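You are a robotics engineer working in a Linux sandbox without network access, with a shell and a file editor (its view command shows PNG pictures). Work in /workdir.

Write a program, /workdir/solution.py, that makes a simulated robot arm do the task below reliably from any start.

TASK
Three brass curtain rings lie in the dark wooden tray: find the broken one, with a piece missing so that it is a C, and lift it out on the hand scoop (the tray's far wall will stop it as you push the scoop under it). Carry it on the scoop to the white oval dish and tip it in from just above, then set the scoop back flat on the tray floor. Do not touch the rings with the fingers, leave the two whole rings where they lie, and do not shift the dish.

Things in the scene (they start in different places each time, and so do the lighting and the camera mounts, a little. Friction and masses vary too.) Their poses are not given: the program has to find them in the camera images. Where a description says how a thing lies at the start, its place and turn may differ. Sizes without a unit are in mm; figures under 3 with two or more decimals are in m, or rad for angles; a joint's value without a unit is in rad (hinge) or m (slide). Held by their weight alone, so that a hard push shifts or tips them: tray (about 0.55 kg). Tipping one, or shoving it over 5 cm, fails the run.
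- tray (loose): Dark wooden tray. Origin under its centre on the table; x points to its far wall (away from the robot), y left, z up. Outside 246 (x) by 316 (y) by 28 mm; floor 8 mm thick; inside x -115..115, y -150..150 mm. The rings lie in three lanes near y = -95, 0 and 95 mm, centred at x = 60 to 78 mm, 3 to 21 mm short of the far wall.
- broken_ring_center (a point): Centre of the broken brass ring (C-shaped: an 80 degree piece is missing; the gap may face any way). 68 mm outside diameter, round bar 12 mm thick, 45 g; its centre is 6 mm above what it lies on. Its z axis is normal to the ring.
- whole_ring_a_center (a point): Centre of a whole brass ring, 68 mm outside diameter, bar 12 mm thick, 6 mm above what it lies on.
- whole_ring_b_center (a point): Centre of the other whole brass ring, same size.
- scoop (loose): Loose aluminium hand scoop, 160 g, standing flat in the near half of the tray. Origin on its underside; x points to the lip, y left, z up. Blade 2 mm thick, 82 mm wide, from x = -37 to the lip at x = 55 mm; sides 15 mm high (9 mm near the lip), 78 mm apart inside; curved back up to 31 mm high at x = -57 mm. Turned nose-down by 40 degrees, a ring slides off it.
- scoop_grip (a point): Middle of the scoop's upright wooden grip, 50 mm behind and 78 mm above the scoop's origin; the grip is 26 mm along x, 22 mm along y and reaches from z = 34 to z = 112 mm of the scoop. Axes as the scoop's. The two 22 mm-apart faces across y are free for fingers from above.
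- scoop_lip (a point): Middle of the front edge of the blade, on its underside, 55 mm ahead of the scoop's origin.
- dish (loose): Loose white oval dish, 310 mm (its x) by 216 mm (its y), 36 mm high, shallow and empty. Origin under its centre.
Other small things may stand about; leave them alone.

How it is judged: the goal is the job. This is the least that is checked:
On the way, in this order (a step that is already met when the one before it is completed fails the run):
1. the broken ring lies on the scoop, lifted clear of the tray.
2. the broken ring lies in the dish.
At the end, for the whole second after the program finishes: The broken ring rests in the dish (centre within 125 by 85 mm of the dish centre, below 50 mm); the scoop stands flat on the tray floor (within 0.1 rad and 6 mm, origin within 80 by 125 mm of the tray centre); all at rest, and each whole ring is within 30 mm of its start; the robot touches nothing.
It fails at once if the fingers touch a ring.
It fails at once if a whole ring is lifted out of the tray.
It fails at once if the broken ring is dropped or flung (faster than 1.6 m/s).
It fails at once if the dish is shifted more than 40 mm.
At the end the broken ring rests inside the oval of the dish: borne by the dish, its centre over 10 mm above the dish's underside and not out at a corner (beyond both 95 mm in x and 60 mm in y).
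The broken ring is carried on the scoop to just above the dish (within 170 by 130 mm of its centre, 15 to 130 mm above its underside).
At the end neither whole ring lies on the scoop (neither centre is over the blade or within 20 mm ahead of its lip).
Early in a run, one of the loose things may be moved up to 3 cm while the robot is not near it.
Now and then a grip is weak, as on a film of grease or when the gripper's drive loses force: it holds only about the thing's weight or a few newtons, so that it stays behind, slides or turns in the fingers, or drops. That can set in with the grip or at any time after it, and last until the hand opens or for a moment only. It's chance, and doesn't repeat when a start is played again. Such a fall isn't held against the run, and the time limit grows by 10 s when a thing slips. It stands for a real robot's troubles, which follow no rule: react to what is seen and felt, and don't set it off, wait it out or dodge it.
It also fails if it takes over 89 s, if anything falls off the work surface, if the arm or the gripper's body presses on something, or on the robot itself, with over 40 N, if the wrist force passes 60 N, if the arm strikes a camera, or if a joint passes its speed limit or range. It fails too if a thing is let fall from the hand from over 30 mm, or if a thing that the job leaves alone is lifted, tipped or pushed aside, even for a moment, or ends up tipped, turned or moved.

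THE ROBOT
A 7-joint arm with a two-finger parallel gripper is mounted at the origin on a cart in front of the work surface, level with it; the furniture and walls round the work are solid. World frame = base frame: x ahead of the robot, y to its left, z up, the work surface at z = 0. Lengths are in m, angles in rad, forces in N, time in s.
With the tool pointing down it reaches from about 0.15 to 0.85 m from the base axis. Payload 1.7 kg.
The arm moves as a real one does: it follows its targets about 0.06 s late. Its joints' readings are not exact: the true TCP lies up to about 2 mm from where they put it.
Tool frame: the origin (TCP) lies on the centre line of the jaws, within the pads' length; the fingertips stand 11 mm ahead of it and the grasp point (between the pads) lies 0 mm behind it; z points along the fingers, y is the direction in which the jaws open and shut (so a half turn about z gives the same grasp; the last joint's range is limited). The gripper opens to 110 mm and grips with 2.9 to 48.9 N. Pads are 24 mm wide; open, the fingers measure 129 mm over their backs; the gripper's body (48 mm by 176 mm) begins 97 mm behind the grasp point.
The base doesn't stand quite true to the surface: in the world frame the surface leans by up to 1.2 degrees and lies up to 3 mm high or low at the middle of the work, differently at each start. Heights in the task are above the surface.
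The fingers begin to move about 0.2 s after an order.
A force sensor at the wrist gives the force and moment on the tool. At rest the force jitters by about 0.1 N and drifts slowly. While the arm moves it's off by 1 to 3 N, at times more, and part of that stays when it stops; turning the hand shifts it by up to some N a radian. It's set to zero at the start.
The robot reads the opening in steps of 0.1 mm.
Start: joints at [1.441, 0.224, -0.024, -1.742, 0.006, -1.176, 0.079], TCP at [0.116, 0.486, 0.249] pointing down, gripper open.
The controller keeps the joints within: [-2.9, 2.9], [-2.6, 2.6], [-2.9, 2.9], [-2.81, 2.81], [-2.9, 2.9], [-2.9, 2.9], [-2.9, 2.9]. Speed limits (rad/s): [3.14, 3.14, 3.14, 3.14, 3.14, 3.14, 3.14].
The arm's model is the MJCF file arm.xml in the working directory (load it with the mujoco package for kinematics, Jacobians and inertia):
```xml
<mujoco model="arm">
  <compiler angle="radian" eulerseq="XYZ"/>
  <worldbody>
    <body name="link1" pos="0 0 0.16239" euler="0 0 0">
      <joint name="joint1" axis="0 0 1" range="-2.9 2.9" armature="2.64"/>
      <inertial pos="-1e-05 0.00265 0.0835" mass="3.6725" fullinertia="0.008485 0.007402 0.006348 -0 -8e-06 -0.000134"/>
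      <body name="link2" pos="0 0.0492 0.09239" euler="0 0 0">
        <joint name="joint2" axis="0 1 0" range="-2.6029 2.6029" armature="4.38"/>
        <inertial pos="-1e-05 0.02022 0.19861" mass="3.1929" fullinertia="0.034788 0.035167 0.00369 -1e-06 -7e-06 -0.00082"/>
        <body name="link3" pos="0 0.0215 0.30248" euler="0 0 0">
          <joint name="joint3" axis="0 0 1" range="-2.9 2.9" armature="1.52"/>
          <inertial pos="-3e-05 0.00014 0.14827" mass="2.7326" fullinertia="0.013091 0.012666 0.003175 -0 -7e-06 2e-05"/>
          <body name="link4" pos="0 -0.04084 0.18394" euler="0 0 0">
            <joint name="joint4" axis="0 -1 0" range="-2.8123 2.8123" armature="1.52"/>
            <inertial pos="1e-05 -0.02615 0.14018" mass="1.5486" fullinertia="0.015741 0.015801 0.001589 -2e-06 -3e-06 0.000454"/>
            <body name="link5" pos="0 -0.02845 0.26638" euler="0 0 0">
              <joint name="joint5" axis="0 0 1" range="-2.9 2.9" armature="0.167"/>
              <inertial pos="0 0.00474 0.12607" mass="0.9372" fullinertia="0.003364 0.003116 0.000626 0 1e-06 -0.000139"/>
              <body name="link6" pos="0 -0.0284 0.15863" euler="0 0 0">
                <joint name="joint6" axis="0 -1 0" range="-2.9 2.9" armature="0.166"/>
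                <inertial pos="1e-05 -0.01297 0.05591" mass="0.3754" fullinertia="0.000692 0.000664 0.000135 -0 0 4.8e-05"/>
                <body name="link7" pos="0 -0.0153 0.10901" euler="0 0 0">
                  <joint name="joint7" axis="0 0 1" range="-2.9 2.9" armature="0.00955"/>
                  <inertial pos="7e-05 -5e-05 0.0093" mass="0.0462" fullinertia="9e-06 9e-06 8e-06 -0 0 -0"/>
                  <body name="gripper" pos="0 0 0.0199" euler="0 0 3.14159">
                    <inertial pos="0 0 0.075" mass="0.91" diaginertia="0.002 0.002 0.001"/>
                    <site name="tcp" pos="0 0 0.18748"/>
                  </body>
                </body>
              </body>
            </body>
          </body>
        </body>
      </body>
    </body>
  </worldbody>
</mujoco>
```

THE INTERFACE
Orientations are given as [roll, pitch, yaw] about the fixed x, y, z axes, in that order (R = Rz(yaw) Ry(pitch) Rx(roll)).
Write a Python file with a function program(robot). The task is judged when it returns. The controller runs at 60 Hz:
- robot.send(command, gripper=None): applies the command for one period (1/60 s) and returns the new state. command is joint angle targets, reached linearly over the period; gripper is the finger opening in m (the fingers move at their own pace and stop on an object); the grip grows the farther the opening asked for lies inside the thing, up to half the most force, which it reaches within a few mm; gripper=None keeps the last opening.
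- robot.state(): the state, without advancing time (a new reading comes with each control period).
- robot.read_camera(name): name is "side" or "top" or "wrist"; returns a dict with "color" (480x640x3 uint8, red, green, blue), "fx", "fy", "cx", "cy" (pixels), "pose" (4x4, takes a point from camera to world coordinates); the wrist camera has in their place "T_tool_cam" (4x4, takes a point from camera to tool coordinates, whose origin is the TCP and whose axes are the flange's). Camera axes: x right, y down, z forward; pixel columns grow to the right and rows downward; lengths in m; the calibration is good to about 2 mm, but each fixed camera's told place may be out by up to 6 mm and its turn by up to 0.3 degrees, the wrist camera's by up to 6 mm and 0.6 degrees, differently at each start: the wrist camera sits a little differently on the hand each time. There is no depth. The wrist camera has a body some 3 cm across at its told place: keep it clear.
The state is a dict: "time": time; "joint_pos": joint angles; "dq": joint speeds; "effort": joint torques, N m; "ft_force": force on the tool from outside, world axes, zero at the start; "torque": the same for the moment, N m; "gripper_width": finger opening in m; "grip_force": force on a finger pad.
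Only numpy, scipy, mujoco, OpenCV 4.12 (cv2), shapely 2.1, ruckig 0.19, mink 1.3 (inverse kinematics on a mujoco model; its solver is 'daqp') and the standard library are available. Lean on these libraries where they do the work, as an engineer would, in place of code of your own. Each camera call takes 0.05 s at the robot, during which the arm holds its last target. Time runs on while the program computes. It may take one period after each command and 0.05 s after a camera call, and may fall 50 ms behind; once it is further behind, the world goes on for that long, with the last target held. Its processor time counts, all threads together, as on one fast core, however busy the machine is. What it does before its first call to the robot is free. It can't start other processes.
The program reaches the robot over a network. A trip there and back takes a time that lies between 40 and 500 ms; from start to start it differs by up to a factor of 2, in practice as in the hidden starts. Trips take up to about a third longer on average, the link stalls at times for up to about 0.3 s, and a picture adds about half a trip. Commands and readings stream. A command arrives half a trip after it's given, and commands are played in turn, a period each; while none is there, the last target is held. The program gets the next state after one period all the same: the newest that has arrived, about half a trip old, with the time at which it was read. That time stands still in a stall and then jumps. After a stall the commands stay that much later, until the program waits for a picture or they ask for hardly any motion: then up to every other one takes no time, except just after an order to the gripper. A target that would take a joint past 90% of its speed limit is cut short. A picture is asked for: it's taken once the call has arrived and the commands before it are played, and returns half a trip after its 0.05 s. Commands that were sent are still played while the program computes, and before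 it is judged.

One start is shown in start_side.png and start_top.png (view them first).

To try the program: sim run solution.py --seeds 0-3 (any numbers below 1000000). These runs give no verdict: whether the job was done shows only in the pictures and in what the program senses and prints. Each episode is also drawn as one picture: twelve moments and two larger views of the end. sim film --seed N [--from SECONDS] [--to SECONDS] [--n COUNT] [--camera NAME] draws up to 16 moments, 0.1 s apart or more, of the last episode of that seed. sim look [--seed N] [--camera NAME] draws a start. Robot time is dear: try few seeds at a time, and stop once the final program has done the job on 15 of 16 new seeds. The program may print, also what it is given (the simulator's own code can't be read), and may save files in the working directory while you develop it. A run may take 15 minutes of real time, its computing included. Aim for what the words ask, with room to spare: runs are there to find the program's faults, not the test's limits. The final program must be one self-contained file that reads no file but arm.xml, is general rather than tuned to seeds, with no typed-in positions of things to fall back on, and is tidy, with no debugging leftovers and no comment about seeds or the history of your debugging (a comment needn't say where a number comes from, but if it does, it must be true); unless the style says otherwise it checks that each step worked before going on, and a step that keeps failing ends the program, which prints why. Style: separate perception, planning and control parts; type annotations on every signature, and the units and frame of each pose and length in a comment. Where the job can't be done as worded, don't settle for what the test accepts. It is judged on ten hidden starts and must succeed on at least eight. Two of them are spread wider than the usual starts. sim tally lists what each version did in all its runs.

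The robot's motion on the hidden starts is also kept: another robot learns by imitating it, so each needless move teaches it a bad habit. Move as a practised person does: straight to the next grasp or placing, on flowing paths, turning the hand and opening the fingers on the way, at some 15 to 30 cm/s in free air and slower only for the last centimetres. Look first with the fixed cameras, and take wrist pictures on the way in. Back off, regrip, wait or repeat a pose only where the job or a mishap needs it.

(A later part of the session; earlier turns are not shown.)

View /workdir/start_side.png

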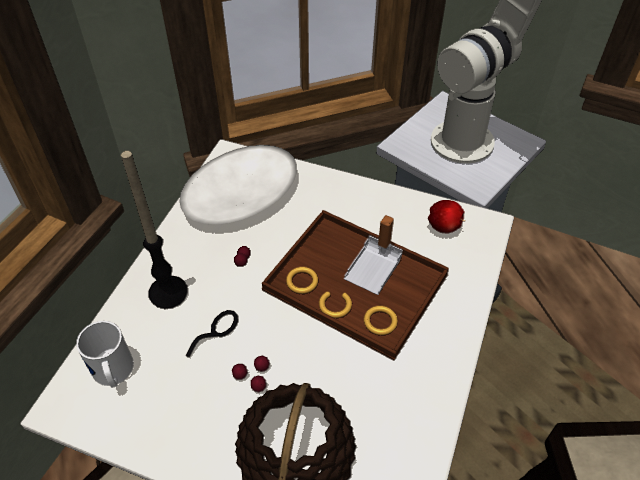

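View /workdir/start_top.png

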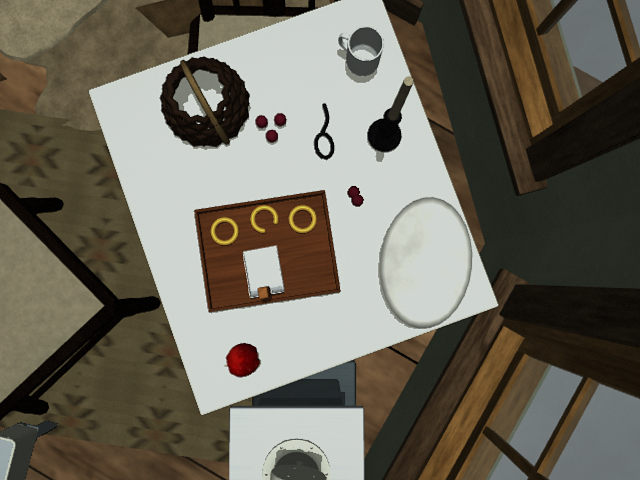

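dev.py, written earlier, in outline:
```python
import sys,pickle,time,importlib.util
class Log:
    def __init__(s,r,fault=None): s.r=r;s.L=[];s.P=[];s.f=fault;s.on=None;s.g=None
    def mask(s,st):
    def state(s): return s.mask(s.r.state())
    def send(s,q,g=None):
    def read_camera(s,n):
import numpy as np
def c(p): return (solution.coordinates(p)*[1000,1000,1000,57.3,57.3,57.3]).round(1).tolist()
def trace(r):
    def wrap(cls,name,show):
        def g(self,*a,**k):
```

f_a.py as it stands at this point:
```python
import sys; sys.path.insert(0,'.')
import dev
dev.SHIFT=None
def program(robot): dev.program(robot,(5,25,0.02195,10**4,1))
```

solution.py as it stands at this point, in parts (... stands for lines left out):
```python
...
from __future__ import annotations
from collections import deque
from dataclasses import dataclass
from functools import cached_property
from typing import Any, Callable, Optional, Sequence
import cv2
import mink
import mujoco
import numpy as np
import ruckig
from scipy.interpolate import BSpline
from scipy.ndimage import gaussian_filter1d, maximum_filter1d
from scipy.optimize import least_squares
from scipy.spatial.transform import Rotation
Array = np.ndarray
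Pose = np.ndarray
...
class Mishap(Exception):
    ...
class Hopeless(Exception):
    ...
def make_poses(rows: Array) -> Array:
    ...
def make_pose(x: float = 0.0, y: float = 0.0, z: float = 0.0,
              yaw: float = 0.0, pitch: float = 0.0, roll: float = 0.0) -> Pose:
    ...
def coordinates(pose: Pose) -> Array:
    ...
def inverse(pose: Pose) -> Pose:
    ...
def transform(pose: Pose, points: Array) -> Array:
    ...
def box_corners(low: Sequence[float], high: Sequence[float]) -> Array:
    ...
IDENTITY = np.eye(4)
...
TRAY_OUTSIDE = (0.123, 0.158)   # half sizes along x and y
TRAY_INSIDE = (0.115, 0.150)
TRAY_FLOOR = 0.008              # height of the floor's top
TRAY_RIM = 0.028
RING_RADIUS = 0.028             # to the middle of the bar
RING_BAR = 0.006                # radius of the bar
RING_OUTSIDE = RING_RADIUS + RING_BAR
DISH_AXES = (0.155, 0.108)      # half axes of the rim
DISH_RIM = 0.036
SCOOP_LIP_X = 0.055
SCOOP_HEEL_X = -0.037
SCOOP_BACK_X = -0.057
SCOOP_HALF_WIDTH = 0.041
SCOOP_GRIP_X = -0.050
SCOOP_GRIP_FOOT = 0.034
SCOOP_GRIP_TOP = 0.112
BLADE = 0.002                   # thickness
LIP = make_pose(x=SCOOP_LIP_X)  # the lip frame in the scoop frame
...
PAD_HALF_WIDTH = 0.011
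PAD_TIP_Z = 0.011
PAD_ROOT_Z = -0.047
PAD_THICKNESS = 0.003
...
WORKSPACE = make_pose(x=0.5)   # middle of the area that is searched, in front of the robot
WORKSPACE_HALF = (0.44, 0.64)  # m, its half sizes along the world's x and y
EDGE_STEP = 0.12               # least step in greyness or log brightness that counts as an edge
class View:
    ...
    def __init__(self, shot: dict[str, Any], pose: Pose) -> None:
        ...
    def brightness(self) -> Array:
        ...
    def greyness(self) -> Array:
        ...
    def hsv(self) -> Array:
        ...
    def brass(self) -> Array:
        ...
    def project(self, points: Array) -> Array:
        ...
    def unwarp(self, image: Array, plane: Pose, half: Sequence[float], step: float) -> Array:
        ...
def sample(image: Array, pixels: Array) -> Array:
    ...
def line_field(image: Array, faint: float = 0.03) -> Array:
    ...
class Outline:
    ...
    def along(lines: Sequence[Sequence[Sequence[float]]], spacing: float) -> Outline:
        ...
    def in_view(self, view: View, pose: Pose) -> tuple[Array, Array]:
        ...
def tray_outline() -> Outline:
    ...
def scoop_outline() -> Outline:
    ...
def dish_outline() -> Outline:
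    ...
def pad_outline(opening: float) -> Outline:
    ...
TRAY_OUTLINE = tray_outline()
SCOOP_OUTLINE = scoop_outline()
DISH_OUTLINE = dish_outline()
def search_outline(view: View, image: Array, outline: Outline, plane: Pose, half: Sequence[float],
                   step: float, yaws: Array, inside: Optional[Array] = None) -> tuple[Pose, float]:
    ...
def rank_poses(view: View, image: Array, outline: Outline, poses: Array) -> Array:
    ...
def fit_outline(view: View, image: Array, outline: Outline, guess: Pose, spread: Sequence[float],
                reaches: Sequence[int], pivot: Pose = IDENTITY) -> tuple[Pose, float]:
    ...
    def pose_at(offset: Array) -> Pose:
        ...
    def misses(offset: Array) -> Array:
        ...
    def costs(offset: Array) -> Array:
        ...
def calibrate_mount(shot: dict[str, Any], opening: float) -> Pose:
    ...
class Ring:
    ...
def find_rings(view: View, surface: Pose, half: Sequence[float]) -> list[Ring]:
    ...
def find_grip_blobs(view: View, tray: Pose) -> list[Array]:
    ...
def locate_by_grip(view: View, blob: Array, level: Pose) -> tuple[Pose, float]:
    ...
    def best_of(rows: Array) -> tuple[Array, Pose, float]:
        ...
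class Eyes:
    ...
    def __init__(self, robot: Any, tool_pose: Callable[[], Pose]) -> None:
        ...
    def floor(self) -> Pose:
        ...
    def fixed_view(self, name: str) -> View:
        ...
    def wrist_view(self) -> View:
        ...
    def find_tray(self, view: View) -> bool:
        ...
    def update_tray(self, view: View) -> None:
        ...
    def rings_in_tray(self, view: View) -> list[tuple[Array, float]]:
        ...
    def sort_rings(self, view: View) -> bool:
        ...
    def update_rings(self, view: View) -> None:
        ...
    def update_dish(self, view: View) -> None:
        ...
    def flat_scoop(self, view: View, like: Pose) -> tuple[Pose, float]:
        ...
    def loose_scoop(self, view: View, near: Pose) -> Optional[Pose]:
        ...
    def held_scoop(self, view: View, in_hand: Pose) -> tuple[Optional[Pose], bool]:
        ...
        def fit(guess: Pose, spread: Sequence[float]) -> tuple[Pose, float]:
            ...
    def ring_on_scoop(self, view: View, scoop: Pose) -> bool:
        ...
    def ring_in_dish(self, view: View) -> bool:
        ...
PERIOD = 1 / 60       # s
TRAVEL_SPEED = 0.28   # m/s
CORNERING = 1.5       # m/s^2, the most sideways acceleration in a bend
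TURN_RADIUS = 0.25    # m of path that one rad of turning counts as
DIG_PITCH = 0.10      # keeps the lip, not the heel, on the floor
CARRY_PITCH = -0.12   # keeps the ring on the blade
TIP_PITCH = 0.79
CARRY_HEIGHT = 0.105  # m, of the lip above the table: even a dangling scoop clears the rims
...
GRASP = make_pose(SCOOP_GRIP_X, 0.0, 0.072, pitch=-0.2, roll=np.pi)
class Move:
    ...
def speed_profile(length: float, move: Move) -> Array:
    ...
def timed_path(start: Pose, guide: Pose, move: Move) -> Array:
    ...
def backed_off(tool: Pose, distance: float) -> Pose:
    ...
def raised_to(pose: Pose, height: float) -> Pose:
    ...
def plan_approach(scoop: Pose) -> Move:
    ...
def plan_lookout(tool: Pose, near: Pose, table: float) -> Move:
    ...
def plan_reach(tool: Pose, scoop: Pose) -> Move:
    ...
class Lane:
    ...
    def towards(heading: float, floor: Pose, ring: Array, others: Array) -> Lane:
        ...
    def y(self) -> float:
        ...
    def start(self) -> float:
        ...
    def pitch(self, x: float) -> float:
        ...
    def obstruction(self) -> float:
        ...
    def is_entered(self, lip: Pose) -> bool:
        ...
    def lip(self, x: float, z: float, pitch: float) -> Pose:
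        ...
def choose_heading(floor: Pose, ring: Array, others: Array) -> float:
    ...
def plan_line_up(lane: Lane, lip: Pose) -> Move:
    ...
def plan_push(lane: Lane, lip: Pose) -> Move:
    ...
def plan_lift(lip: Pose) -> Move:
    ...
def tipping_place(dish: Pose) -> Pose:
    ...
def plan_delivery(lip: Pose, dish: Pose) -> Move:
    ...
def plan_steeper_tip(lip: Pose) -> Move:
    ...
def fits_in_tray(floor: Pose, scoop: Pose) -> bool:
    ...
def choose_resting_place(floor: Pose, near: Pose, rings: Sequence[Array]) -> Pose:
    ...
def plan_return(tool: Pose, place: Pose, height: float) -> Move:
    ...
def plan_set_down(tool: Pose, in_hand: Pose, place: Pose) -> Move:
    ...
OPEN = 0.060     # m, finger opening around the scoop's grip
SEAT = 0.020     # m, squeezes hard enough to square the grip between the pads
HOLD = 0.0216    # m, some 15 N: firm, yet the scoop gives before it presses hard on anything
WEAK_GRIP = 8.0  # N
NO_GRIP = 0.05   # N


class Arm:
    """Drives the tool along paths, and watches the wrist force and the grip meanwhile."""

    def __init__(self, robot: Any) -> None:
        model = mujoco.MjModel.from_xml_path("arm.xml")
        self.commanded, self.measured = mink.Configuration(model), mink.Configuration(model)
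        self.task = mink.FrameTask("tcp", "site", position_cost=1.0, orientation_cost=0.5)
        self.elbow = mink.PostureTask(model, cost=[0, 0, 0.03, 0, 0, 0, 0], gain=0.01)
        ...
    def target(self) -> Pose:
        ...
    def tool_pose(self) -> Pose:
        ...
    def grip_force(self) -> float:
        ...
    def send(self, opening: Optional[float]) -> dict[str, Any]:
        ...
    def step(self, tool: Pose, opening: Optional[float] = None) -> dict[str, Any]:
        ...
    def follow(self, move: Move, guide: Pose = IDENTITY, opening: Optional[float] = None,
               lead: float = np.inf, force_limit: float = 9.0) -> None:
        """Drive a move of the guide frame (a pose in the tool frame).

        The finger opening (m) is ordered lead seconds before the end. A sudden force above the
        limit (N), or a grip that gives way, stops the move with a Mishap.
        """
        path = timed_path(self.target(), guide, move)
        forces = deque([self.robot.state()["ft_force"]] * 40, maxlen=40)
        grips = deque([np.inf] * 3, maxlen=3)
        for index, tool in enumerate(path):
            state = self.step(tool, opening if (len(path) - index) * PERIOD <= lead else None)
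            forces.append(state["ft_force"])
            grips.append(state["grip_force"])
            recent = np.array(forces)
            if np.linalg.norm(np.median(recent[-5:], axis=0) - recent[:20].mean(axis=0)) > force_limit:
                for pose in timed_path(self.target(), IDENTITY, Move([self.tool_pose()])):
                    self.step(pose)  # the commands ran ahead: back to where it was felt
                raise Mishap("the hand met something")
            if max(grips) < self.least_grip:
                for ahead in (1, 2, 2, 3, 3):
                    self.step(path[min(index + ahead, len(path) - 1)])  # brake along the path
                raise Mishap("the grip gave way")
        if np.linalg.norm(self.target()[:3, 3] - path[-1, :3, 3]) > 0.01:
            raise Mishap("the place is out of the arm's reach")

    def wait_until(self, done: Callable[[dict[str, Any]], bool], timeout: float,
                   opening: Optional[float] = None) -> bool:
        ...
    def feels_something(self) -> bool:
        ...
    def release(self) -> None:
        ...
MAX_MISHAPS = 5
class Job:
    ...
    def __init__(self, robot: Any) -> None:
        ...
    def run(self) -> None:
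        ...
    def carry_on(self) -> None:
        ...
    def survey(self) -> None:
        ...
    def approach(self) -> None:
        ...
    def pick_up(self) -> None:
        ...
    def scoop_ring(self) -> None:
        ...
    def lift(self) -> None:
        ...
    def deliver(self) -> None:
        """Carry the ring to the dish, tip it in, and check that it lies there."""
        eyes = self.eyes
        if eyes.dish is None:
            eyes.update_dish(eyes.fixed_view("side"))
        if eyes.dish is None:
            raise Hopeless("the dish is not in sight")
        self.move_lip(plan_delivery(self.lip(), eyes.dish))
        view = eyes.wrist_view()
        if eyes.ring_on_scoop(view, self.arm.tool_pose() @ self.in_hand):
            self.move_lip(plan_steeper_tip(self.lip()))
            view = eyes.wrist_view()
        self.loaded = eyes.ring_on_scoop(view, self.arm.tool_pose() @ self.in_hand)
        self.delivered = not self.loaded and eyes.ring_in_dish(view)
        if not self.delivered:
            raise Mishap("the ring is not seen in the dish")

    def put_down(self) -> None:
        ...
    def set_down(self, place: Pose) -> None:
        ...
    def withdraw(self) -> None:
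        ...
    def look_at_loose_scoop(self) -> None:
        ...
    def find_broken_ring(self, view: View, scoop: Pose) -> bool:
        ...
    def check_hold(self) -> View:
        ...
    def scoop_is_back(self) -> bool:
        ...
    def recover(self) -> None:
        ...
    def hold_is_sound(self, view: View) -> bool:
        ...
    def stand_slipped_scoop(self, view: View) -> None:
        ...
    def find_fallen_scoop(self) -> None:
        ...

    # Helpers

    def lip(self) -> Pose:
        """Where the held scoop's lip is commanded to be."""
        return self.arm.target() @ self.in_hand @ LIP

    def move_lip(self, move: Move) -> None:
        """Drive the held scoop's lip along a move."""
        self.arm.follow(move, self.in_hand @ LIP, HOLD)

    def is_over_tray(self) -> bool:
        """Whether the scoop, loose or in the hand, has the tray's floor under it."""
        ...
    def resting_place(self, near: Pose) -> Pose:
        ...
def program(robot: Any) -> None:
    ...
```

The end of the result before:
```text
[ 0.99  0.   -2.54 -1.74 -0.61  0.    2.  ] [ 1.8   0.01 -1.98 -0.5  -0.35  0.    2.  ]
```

```bash
cd /workdir; cat > t9.py <<'E'
import pickle,glob,solution as S
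from solution import *
from scipy.ndimage import median_filter,uniform_filter1d
np.set_printoptions(precision=0,suppress=True,linewidth=250)
m=mujoco.MjModel.from_xml_path('arm.xml');cf=mink.Configuration(m)
def fk(q): cf.update(q);return cf.get_transform_frame_to_world('tcp','site').as_matrix()
for f in sorted(glob.glob('logs/r*.pkl')):
    L,P=pickle.load(open(f,'rb'))
    if len(P)<6 or P[5][0]!='wrist' or (len(P)!=8 and f[5:14] not in('r20065475','r20981261')): continue
    r=[]
    for q,g,s in L[P[4][3]:P[5][3]]:
        T=fk(s['joint_pos']);R=T[:3,:3]
        M=np.cross(R@np.array([0,0,.075]),[0,0,-.91*9.81])+np.cross(R@(np.array([0,0,.1875])+transform(inverse(GRASP),np.array([-.004,0,.018]))),[0,0,-.205*9.81])
        r.append((s['torque']-M)@R[:,1]*-100)
    r=np.array(r);r-=r[:10].mean();print(f[5:14],uniform_filter1d(r,12)[::6])
E
python t9.py
```

```text
r19544366 [-0.  0.  0.  1.  3.  2. -2. -4. -2. -1.  1.  1.  1.  2.  3.  0.  1.  6.  5. -0. -0. -0. -0.  0. -1. -2. -2. -2.]
r19544905 [-1.  0.  1.  1.  3.  3. -3. -6. -3. -0.  1.  1.  0.  1.  1.  1.  2.  0. -1. -0. -2. -3. -2. -3. -4. -4. -6. -7. -7.]
r19545685 [ 0. -0.  0.  1.  2. -2. -7. -4. -1. -1. -1. -1. -1. -1. -2. -1. -1. -1. -2. -3. -2.  3.  1. -5. -4. -3. -4. -5. -7. -7. -7. -7.]
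r19903336 [ 0.  0.  0.  1.  1.  2.  0. -5. -5. -1. -1. -1. -1. -0. -0. -0. -0. -0. -1. -1.  0.  2.  5.  3.  1.  2.  1.  1.  1.  1.  1.]
r19908187 [-0. -0. -0.  0.  2.  4.  1. -3. -2.  0.  0.  1.  1.  1.  0. -2. -1. -1. -3. -2. -0. -2. -3. -4. -4. -4.]
r19909064 [ -0.   0.   0.   1.   2.   0.  -7.  -7.  -1.   0.  -0.  -0.   1.   2.   1.   1.   1.   2.   1.   1.   2.   1.   2.  -0.  -2.   0.  -0.   1.  -8. -11.   8.]
r19910367 [ -0.  -0.   1.   1.   1.  -4. -11.  -8.  -1.  -0.   0.   0.   0.   1.   1.   1.  -1.  -0.   3.   4.   1.  -1.  -0.  -1.  -1.  -2.  -2.  -2.  -4.]
r20065475 [ -0.   0.   1.   1.  -0.  -7. -11.  -5. -10. -14.  -3.  -4. -12. -16. -16. -13. -12. -12. -14. -11.   1.   2.  -8.  -8.  -8.  -5.   2.   5.   7.   5.   5.   6.]
r20254358 [ -0.   0.   1.   2.   2.  -3.  -9.  -6.  -1.   0.   1.   1.   0.   2.   4.   4.   2.  -2.  -4.  -4.  -5.  -7.  -9. -10. -12.]
r20258370 [  0.  -0.  -1.  -1.  -0.   1.  -4. -10.  -8.  -3.  -1.  -1.  -0.  -0.   0.   0.  -0.   0.   2.   4.   2.  -0.   1.   0.  -2.  -5.  -4.  -4.]
r20260759 [-0. -0. -0.  0.  2.  0. -7. -7. -3. -1. -1. -0. -1. -1. -0. -0. -0. -0. -1. -1.  1.  3.  2. -1. -1. -1. -2. -3. -4. -4. -5.]
r20267198 [-0. -0. -0.  0.  1.  2. -1. -6. -2. -1. -1.  1.  1.  0. -0.  1.  1.  1.  0.  1.  2.  0. -0. -0.  1. -1. -6. -3. -2. -4. -4. -5. -7.]
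r20288620 [-0.  0.  1.  2.  3.  1. -4. -4. -1. -1. -0. -0. -0. -0. -0. -1. -0.  1. -0. -1. -0.  2. -1. -1.  2.  2.  1.  1.  1.  2.  0.]
r20289044 [  0.  -0.   0.   1.   1.  -6. -11.  -5.  -1.   0.   0.  -0.   0.   1.   0.   0.   0.   2.   3.   6.   6.   2.  -0.  -2.  -2.  -2.  -4.  -5.  -7.]
r20290042 [-0.  0.  1.  2.  4.  2. -4. -6. -3.  1.  2.  2.  2.  3.  4.  3. -0. -1. -0.  1.  1.  1. -0. -3.]
r20299700 [-1.  0.  1.  1.  2.  1. -7. -9. -3. -1. -1.  1. -0. -1.  1.  1.  0.  0.  0.  0. -0.  2.  5.  2. -1.  0. -1. -2. -3. -4. -4.]
r20981261 [ -0.   0.   1.   1.   1.  -7. -11.  -3.  -9. -14.  -4.  -4. -13. -15. -15. -13. -12. -12. -13.  -9.   7.   4.  -9.  -7.  -7.  -4.   3.   6.   7.   7.   6.   6.]
```

```bash
cd /workdir; cat > t9.py <<'E'
import pickle,glob,solution as S
from solution import *
np.set_printoptions(precision=0,suppress=True,linewidth=250)
m=mujoco.MjModel.from_xml_path('arm.xml');cf=mink.Configuration(m)
def fk(q): cf.update(q);return cf.get_transform_frame_to_world('tcp','site').as_matrix()
c=.91*np.array([0,0,.075])+.205*(np.array([0,0,.1875])+transform(inverse(GRASP),np.array([-.004,0,.018])));print(c*1000)
for f in sorted(glob.glob('logs/r*.pkl')):
    L,P=pickle.load(open(f,'rb'))
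    if len(P)<6 or P[5][0]!='wrist' or (len(P)!=8 and f[5:14] not in('r20065475','r20981261')): continue
    W=deque(maxlen=16);r=[];last=None;base=None
    for q,g,s in L[P[4][3]:P[5][3]]:
        if s['time']==last: r.append(r[-1] if r else 0);continue
        last=s['time'];T=fk(s['joint_pos']);R=T[:3,:3]
        if coordinates(T)[4]>-.2: break
        W.append((s['time'],*T[:3,3],(s['torque']-np.cross(R@c,[0,0,-9.81]))@R[:,1]))
        if len(W)<16: r.append(0);continue
        A=np.array(W);a=2*np.polyfit(A[:,0]-A[0,0],A[:,1:4],2)[0]
        v=np.average(A[:,4],weights=np.hanning(18)[1:-1])+np.cross(R@c,a)@R[:,1]
        if base is None: base=v
        r.append((v-base)*-100)
    print(f[5:14],round(min(r),1),np.array(r)[::6])
E
python t9.py
```

```text
[  7.  -0. 119.]
r19544366 -0.3 [0. 0. 0. 0. 0. 1. 0. 0. 1. 0. 0. 0. 0. 0. 1. 1. 2. 1.]
r19544905 -1.2 [ 0.  0.  0.  0. -0.  0.  0. -1. -1. -1. -1. -0. -0. -1. -0.  0.  0.  0. -1. -0.]
r19545685 -1.9 [ 0.  0.  0. -0.  0.  0.  0. -0.  0. -1. -1. -0. -1. -1. -1. -1. -1. -1. -2. -2. -2. -2.]
r19903336 -1.3 [ 0.  0.  0.  0.  0.  0. -0. -1. -1. -1. -1. -1. -1. -1. -1. -1. -1. -1. -1. -1. -0. -0.]
r19908187 -0.5 [ 0.  0.  0. -0. -0.  0.  0. -0.  0.  0.  0.  0.  1.  1.  1.  1.  1.]
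r19909064 -1.7 [ 0.  0.  0.  0. -0. -0. -1. -1. -0.  0.  0.  0. -0. -0.  1.  1.  0.  1.  1.  1.  1.  1.]
r19910367 -1.4 [ 0.  0.  0. -0.  0. -1. -1. -1. -1. -0.  0.  0.  0. -0.  0.  1.  0. -0. -1.]
r20065475 -17.8 [  0.   0.   0.  -0.  -1.  -1.  -2.  -2.  -1.  -8. -15.  -5.  -3. -12. -16. -18. -14. -13. -13. -13. -12.  -1.]
r20254358 -1.4 [ 0.  0.  0.  0.  0. -0. -1. -1. -1. -0. -0.  1.  1.  1.  1.]
r20258370 -3.1 [ 0.  0.  0. -0. -1. -1. -1. -2. -3. -3. -1. -0. -0. -0. -0.  0.  0.  1.  0.]
r20260759 -1.6 [ 0.  0.  0. -0. -0.  0. -0. -1. -2. -1. -1. -0. -0. -1. -1. -1. -1. -0. -1. -1. -0.  0.]
r20267198 -0.9 [ 0.  0.  0. -0. -0. -0. -0.  1.  0. -0.  0. -1.  0.  1.  0. -0.  0.  1.  1.  1.  0.  1.  1.  0.  1.]
r20288620 -1.2 [ 0.  0.  0. -0. -0. -1. -1. -0. -1. -1. -1. -1. -1. -1. -1. -1. -1. -1. -0. -0. -1.]
r20289044 -2.1 [ 0.  0.  0. -0.  1.  0. -1. -1. -1.  0.  1.  0.  0.  0.  0.  1.  0.  0.  0.]
r20290042 -0.4 [ 0.  0.  0.  0.  0.  0.  1. -0. -0.  0.  1.  1.  1.  1.  2.]
r20299700 -1.0 [ 0.  0.  0.  0.  0.  0.  0. -0. -1. -0.  0. -0. -0.  0. -0.  0.  0.  0.  0.  0. -0. -0.]
r20981261 -16.9 [  0.   0.   0.   0.   0.  -1.  -1.  -2.  -1.  -7. -14.  -5.  -3. -12. -15. -17. -14. -13. -12. -13. -12.   5.   6.]
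```

```bash
cd /workdir; python - <<'E'
s=open('solution.py').read()
s=s.replace('''class Arm:
''','''class LoadGauge:
    """Feels the level scoop swing in the fingers, or lose its ring, by the moment at the wrist."""

    # kg m, tool frame: mass times lever of the gripper, the scoop and the ring about the sensor
    FIRST_MOMENT = np.array([0.007, 0.0, 0.119])
    GRAVITY = np.array([0.0, 0.0, -9.81])  # m/s^2, world frame
    LIMIT = 0.065                          # N m

    def __init__(self) -> None:
        # Rows of time (s), TCP position (m, world frame) and moment about the tool's y (N m).
        self.samples: deque[Array] = deque(maxlen=16)
        self.usual: Optional[float] = None  # N m

    def changed(self, state: dict[str, Any], tool: Pose) -> bool:
        """Take a reading at a tool pose; True if the load is no longer what it was at first."""
        elapsed = state["time"] - self.samples[-1][0] if self.samples else PERIOD
        if elapsed == 0.0 or coordinates(tool @ inverse(GRASP))[4] > 0.0:
            return False
        if elapsed > 4 * PERIOD:
            self.samples.clear()
        lever, axis = tool[:3, :3] @ self.FIRST_MOMENT, tool[:3, 1]
        moment = (state["torque"] - np.cross(lever, self.GRAVITY)) @ axis
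        self.samples.append(np.r_[state["time"], tool[:3, 3], moment])
        if len(self.samples) < self.samples.maxlen:
            return False
        rows = np.array(self.samples)
        acceleration = 2 * np.polyfit(rows[:, 0] - rows[0, 0], rows[:, 1:4], 2)[0]
        load = np.average(rows[:, 4], weights=np.hanning(len(rows) + 2)[1:-1])
        load += np.cross(lever, acceleration) @ axis
        if self.usual is None:
            self.usual = load
        return abs(load - self.usual) > self.LIMIT


class Arm:
''')
s=s.replace('''lead: float = np.inf, force_limit: float = 9.0) -> None:''','''lead: float = np.inf, force_limit: float = 9.0, gauge: Optional[LoadGauge] = None) -> None:''')
s=s.replace('''        limit (N), or a grip that gives way, stops the move with a Mishap.
''','''        limit (N), a grip that gives way or a change on the gauge stops the move with a Mishap.
''')
s=s.replace('''            if max(grips) < self.least_grip:
''','''            if max(grips) < self.least_grip or (gauge and gauge.changed(state, self.tool_pose())):
''')
s=s.replace('''        self.move_lip(plan_delivery(self.lip(), eyes.dish))
''','''        self.move_lip(plan_delivery(self.lip(), eyes.dish), LoadGauge())
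''')
s=s.replace('''    def move_lip(self, move: Move) -> None:''','''    def move_lip(self, move: Move, gauge: Optional[LoadGauge] = None) -> None:''').replace("self.in_hand @ LIP, HOLD)","self.in_hand @ LIP, HOLD, gauge=gauge)")
open('solution.py','w').write(s)
E
mk(){ cat > f_$1.py <<E
import sys; sys.path.insert(0,'.')
import dev
dev.SHIFT=${3:-None}
def program(robot): dev.program(robot,$2)
E
}
mk a "(5,25,0.02195,10**4,1)"; mk b "(3,0,0.0218,10**4,0)"; mk c "(4,50,0.0219,25,0)"; mk d "(5,18,0.023,10**4,0)"
for x in a:14 b:33 c:34 d:35; do sim run f_${x%:*}.py --seeds ${x#*:} | grep -v "1 run"; done
```

```text
seed 14: ran (31.21 s, 0.62 s of it while the program computed)
  peaks (forces smoothed over 0.04 s; joint_speed as a share of its limit): {'wrist_N': 4.07, 'joint_speed': 0.67}
  printed:
      3.4 loose_scoop [-45.1, -36.3, -0.0, 4.4, 0.0, -0.0]
      3.4 find_broken_ring (True, False, False, [0.068, 0.095], [[0.071, 0.0], [0.072, -0.093]], [630.2, 64.5])
      6.1 held_scoop ([-0.1, -0.4, -0.3, -0.4, 0.3, -0.0], False)
      8.6 held_scoop ([0.7, 0.3, 0.4, 0.3, -0.5, -0.0], False)
    mishap: the grip gave way
      10.1 held_scoop (None, True)
      10.1 held_scoop (None, True)
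      11.4 held_scoop ([-45.2, 0.1, -28.4, 0.1, 33.6, 0.1], True)
      12.2 held_scoop ([-0.0, -0.0, 0.1, 0.1, -0.1, 0.0], False)
      12.2 find_broken_ring (True, False, False, [-0.079, -0.05], [[0.072, 0.0], [0.072, -0.093]], [628.7, 64.0])
      15.1 loose_scoop [-54.0, 41.3, -0.1, 0.0, 0.0, -0.0]
      15.1 find_broken_ring (True, False, False, [-0.079, -0.049], [[0.071, 0.001], [0.071, -0.093]], [630.0, 62.8])
      18.7 held_scoop ([0.1, 0.0, -0.2, 0.0, 0.2, -0.0], False)
      22.1 held_scoop ([0.5, -0.1, 0.2, 0.0, -0.2, -0.0], False)
      27.4 held_scoop ([0.1, 0.1, -0.1, -0.1, 0.0, 0.0], False)
      29.8 loose_scoop [-44.1, -81.1, -0.0, 0.0, 0.0, -0.0]
      29.8 find_broken_ring (True, False, True, None, [[0.071, 0.0], [0.071, -0.093]], [629.7, 63.5])
    done: the broken ring lies in the dish and the scoop is back in the tray
    logs/r21295827.pkl [0.2, 3.3, 4.6, 6.1, 8.6, 10.0, 11.3, 12.2, 15.1, 18.7, 22.1, 25.2, 27.4, 29.8] low [4.73] [15.91] 252
seed 14 drawn, picture: /workdir/pics/film_75_14.png
seed 33: ran (19.36 s, 0.33 s of it while the program computed)
  peaks (forces smoothed over 0.04 s; joint_speed as a share of its limit): {'wrist_N': 3.43, 'joint_speed': 0.4}
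  printed:
      2.7 loose_scoop [-46.5, -12.3, 0.0, -5.0, -0.0, -0.0]
      2.7 find_broken_ring (True, False, False, [0.062, -0.096], [[0.07, -0.001], [0.063, 0.095]], [521.0, 138.0])
      5.1 held_scoop ([-0.2, -0.6, -0.3, -0.4, 0.3, -0.0], False)
    mishap: the grip gave way
      6.0 held_scoop ([1.5, 0.6, 0.9, 0.4, -1.0, -0.0], False)
      7.5 loose_scoop [-8.3, -95.6, -0.0, 0.5, 0.0, -0.0]
      7.5 find_broken_ring (True, False, False, [0.081, -0.098], [[0.07, -0.002], [0.063, 0.095]], [520.9, 137.6])
      10.6 held_scoop ([1.3, 0.0, 0.6, 0.0, -0.7, -0.0], False)
      15.5 held_scoop ([-0.2, 0.0, -0.2, 0.0, 0.2, -0.0], False)
      17.9 loose_scoop [-20.1, -80.0, -0.0, 0.1, 0.0, 0.0]
      17.9 find_broken_ring (True, False, True, None, [[0.07, -0.001], [0.064, 0.095]], [520.1, 137.7])
    done: the broken ring lies in the dish and the scoop is back in the tray
    logs/r21337237.pkl [0.2, 2.6, 3.9, 5.1, 6.0, 7.5, 10.6, 13.5, 15.5, 17.9] low [4.06] [7.07] 131
seed 33 drawn, picture: /workdir/pics/film_76_33.png
seed 34: ran (25.91 s, 0.74 s of it while the program computed)
  peaks (forces smoothed over 0.04 s; joint_speed as a share of its limit): {'wrist_N': 3.96, 'joint_speed': 0.37}
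  printed:
      2.9 loose_scoop [-47.7, -20.5, 0.0, -4.7, -0.0, 0.0]
      2.9 find_broken_ring (True, False, False, [0.069, 0.099], [[0.069, 0.002], [0.074, -0.098]], [568.8, 140.6])
      5.5 held_scoop ([-0.1, -0.4, -0.2, -0.3, 0.2, -0.0], False)
    mishap: the grip gave way
      7.2 held_scoop ([1.3, 0.2, 0.8, 0.3, -0.8, 0.0], False)
      8.6 loose_scoop [65.3, 98.8, -1.7, 0.0, 3.9, 2.1]
      8.6 find_broken_ring (True, True, False, None, [[0.069, 0.002], [0.074, -0.098]], [567.7, 139.8])
    mishap: the grip gave way
      10.5 held_scoop ([-37.2, 0.7, -21.5, 5.3, 7.8, 0.8], True)
      11.9 loose_scoop none
    mishap: the scoop is not where it should be
      13.3 loose_scoop [18.4, 101.9, 0.0, 3.9, -0.0, 0.0]
      14.3 loose_scoop [19.1, 102.5, 0.0, 4.0, -0.0, 0.0]
      14.3 find_broken_ring (True, True, False, None, [[0.069, 0.002], [0.074, -0.097]], [568.4, 139.7])
      16.7 held_scoop ([-0.6, -0.3, -0.4, -0.2, 0.4, -0.0], False)
      22.1 held_scoop ([0.1, 0.0, -0.1, 0.0, 0.1, -0.0], False)
      24.5 loose_scoop [-45.1, -80.0, -0.0, 0.0, -0.0, -0.0]
      24.5 find_broken_ring (True, False, True, None, [[0.069, 0.002], [0.074, -0.098]], [568.1, 140.1])
    done: the broken ring lies in the dish and the scoop is back in the tray
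    logs/r21387594.pkl [0.2, 2.9, 4.2, 5.5, 7.2, 8.5, 10.4, 11.7, 13.3, 14.3, 16.7, 20.1, 22.1, 24.5] low [4.28] [15.68] 48
seed 34 drawn, picture: /workdir/pics/film_77_34.png
seed 35: ran (24.52 s, 0.34 s of it while the program computed)
  peaks (forces smoothed over 0.04 s; joint_speed as a share of its limit): {'wrist_N': 4.74, 'joint_speed': 0.43}
  printed:
      3.4 loose_scoop [-46.2, 13.5, 0.0, 2.1, -0.0, 0.0]
      3.4 find_broken_ring (True, False, False, [0.062, -0.004], [[0.075, 0.098], [0.078, -0.096]], [624.1, 86.1])
      5.8 held_scoop ([-0.2, -0.2, -0.1, -0.4, 0.1, 0.0], False)
      8.6 held_scoop ([1.8, 0.3, 1.1, 0.2, -1.3, -0.0], False)
    mishap: the grip gave way
      11.4 loose_scoop [-14.5, -62.7, 0.0, -27.3, -0.0, 0.0]
      12.6 loose_scoop [-12.1, -61.8, 0.0, -27.4, -0.0, 0.0]
      12.6 find_broken_ring (True, True, False, None, [[0.075, 0.098], [0.077, -0.096]], [624.8, 85.3])
      15.3 held_scoop ([-0.5, -0.0, -0.5, 0.0, 0.5, -0.0], False)
      20.4 held_scoop ([-0.1, -0.1, -0.2, -0.1, 0.2, -0.0], False)
      23.0 loose_scoop [-44.9, -80.3, 0.0, -0.1, -0.0, -0.0]
      23.0 find_broken_ring (True, False, True, None, [[0.074, 0.098], [0.076, -0.096]], [623.7, 85.9])
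    done: the broken ring lies in the dish and the scoop is back in the tray
    logs/r21430237.pkl [0.3, 3.3, 4.7, 5.8, 8.6, 11.4, 12.6, 15.3, 18.3, 20.4, 23.0] low [4.83] [14.06] 2
seed 35 drawn, picture: /workdir/pics/film_78_35.png
```

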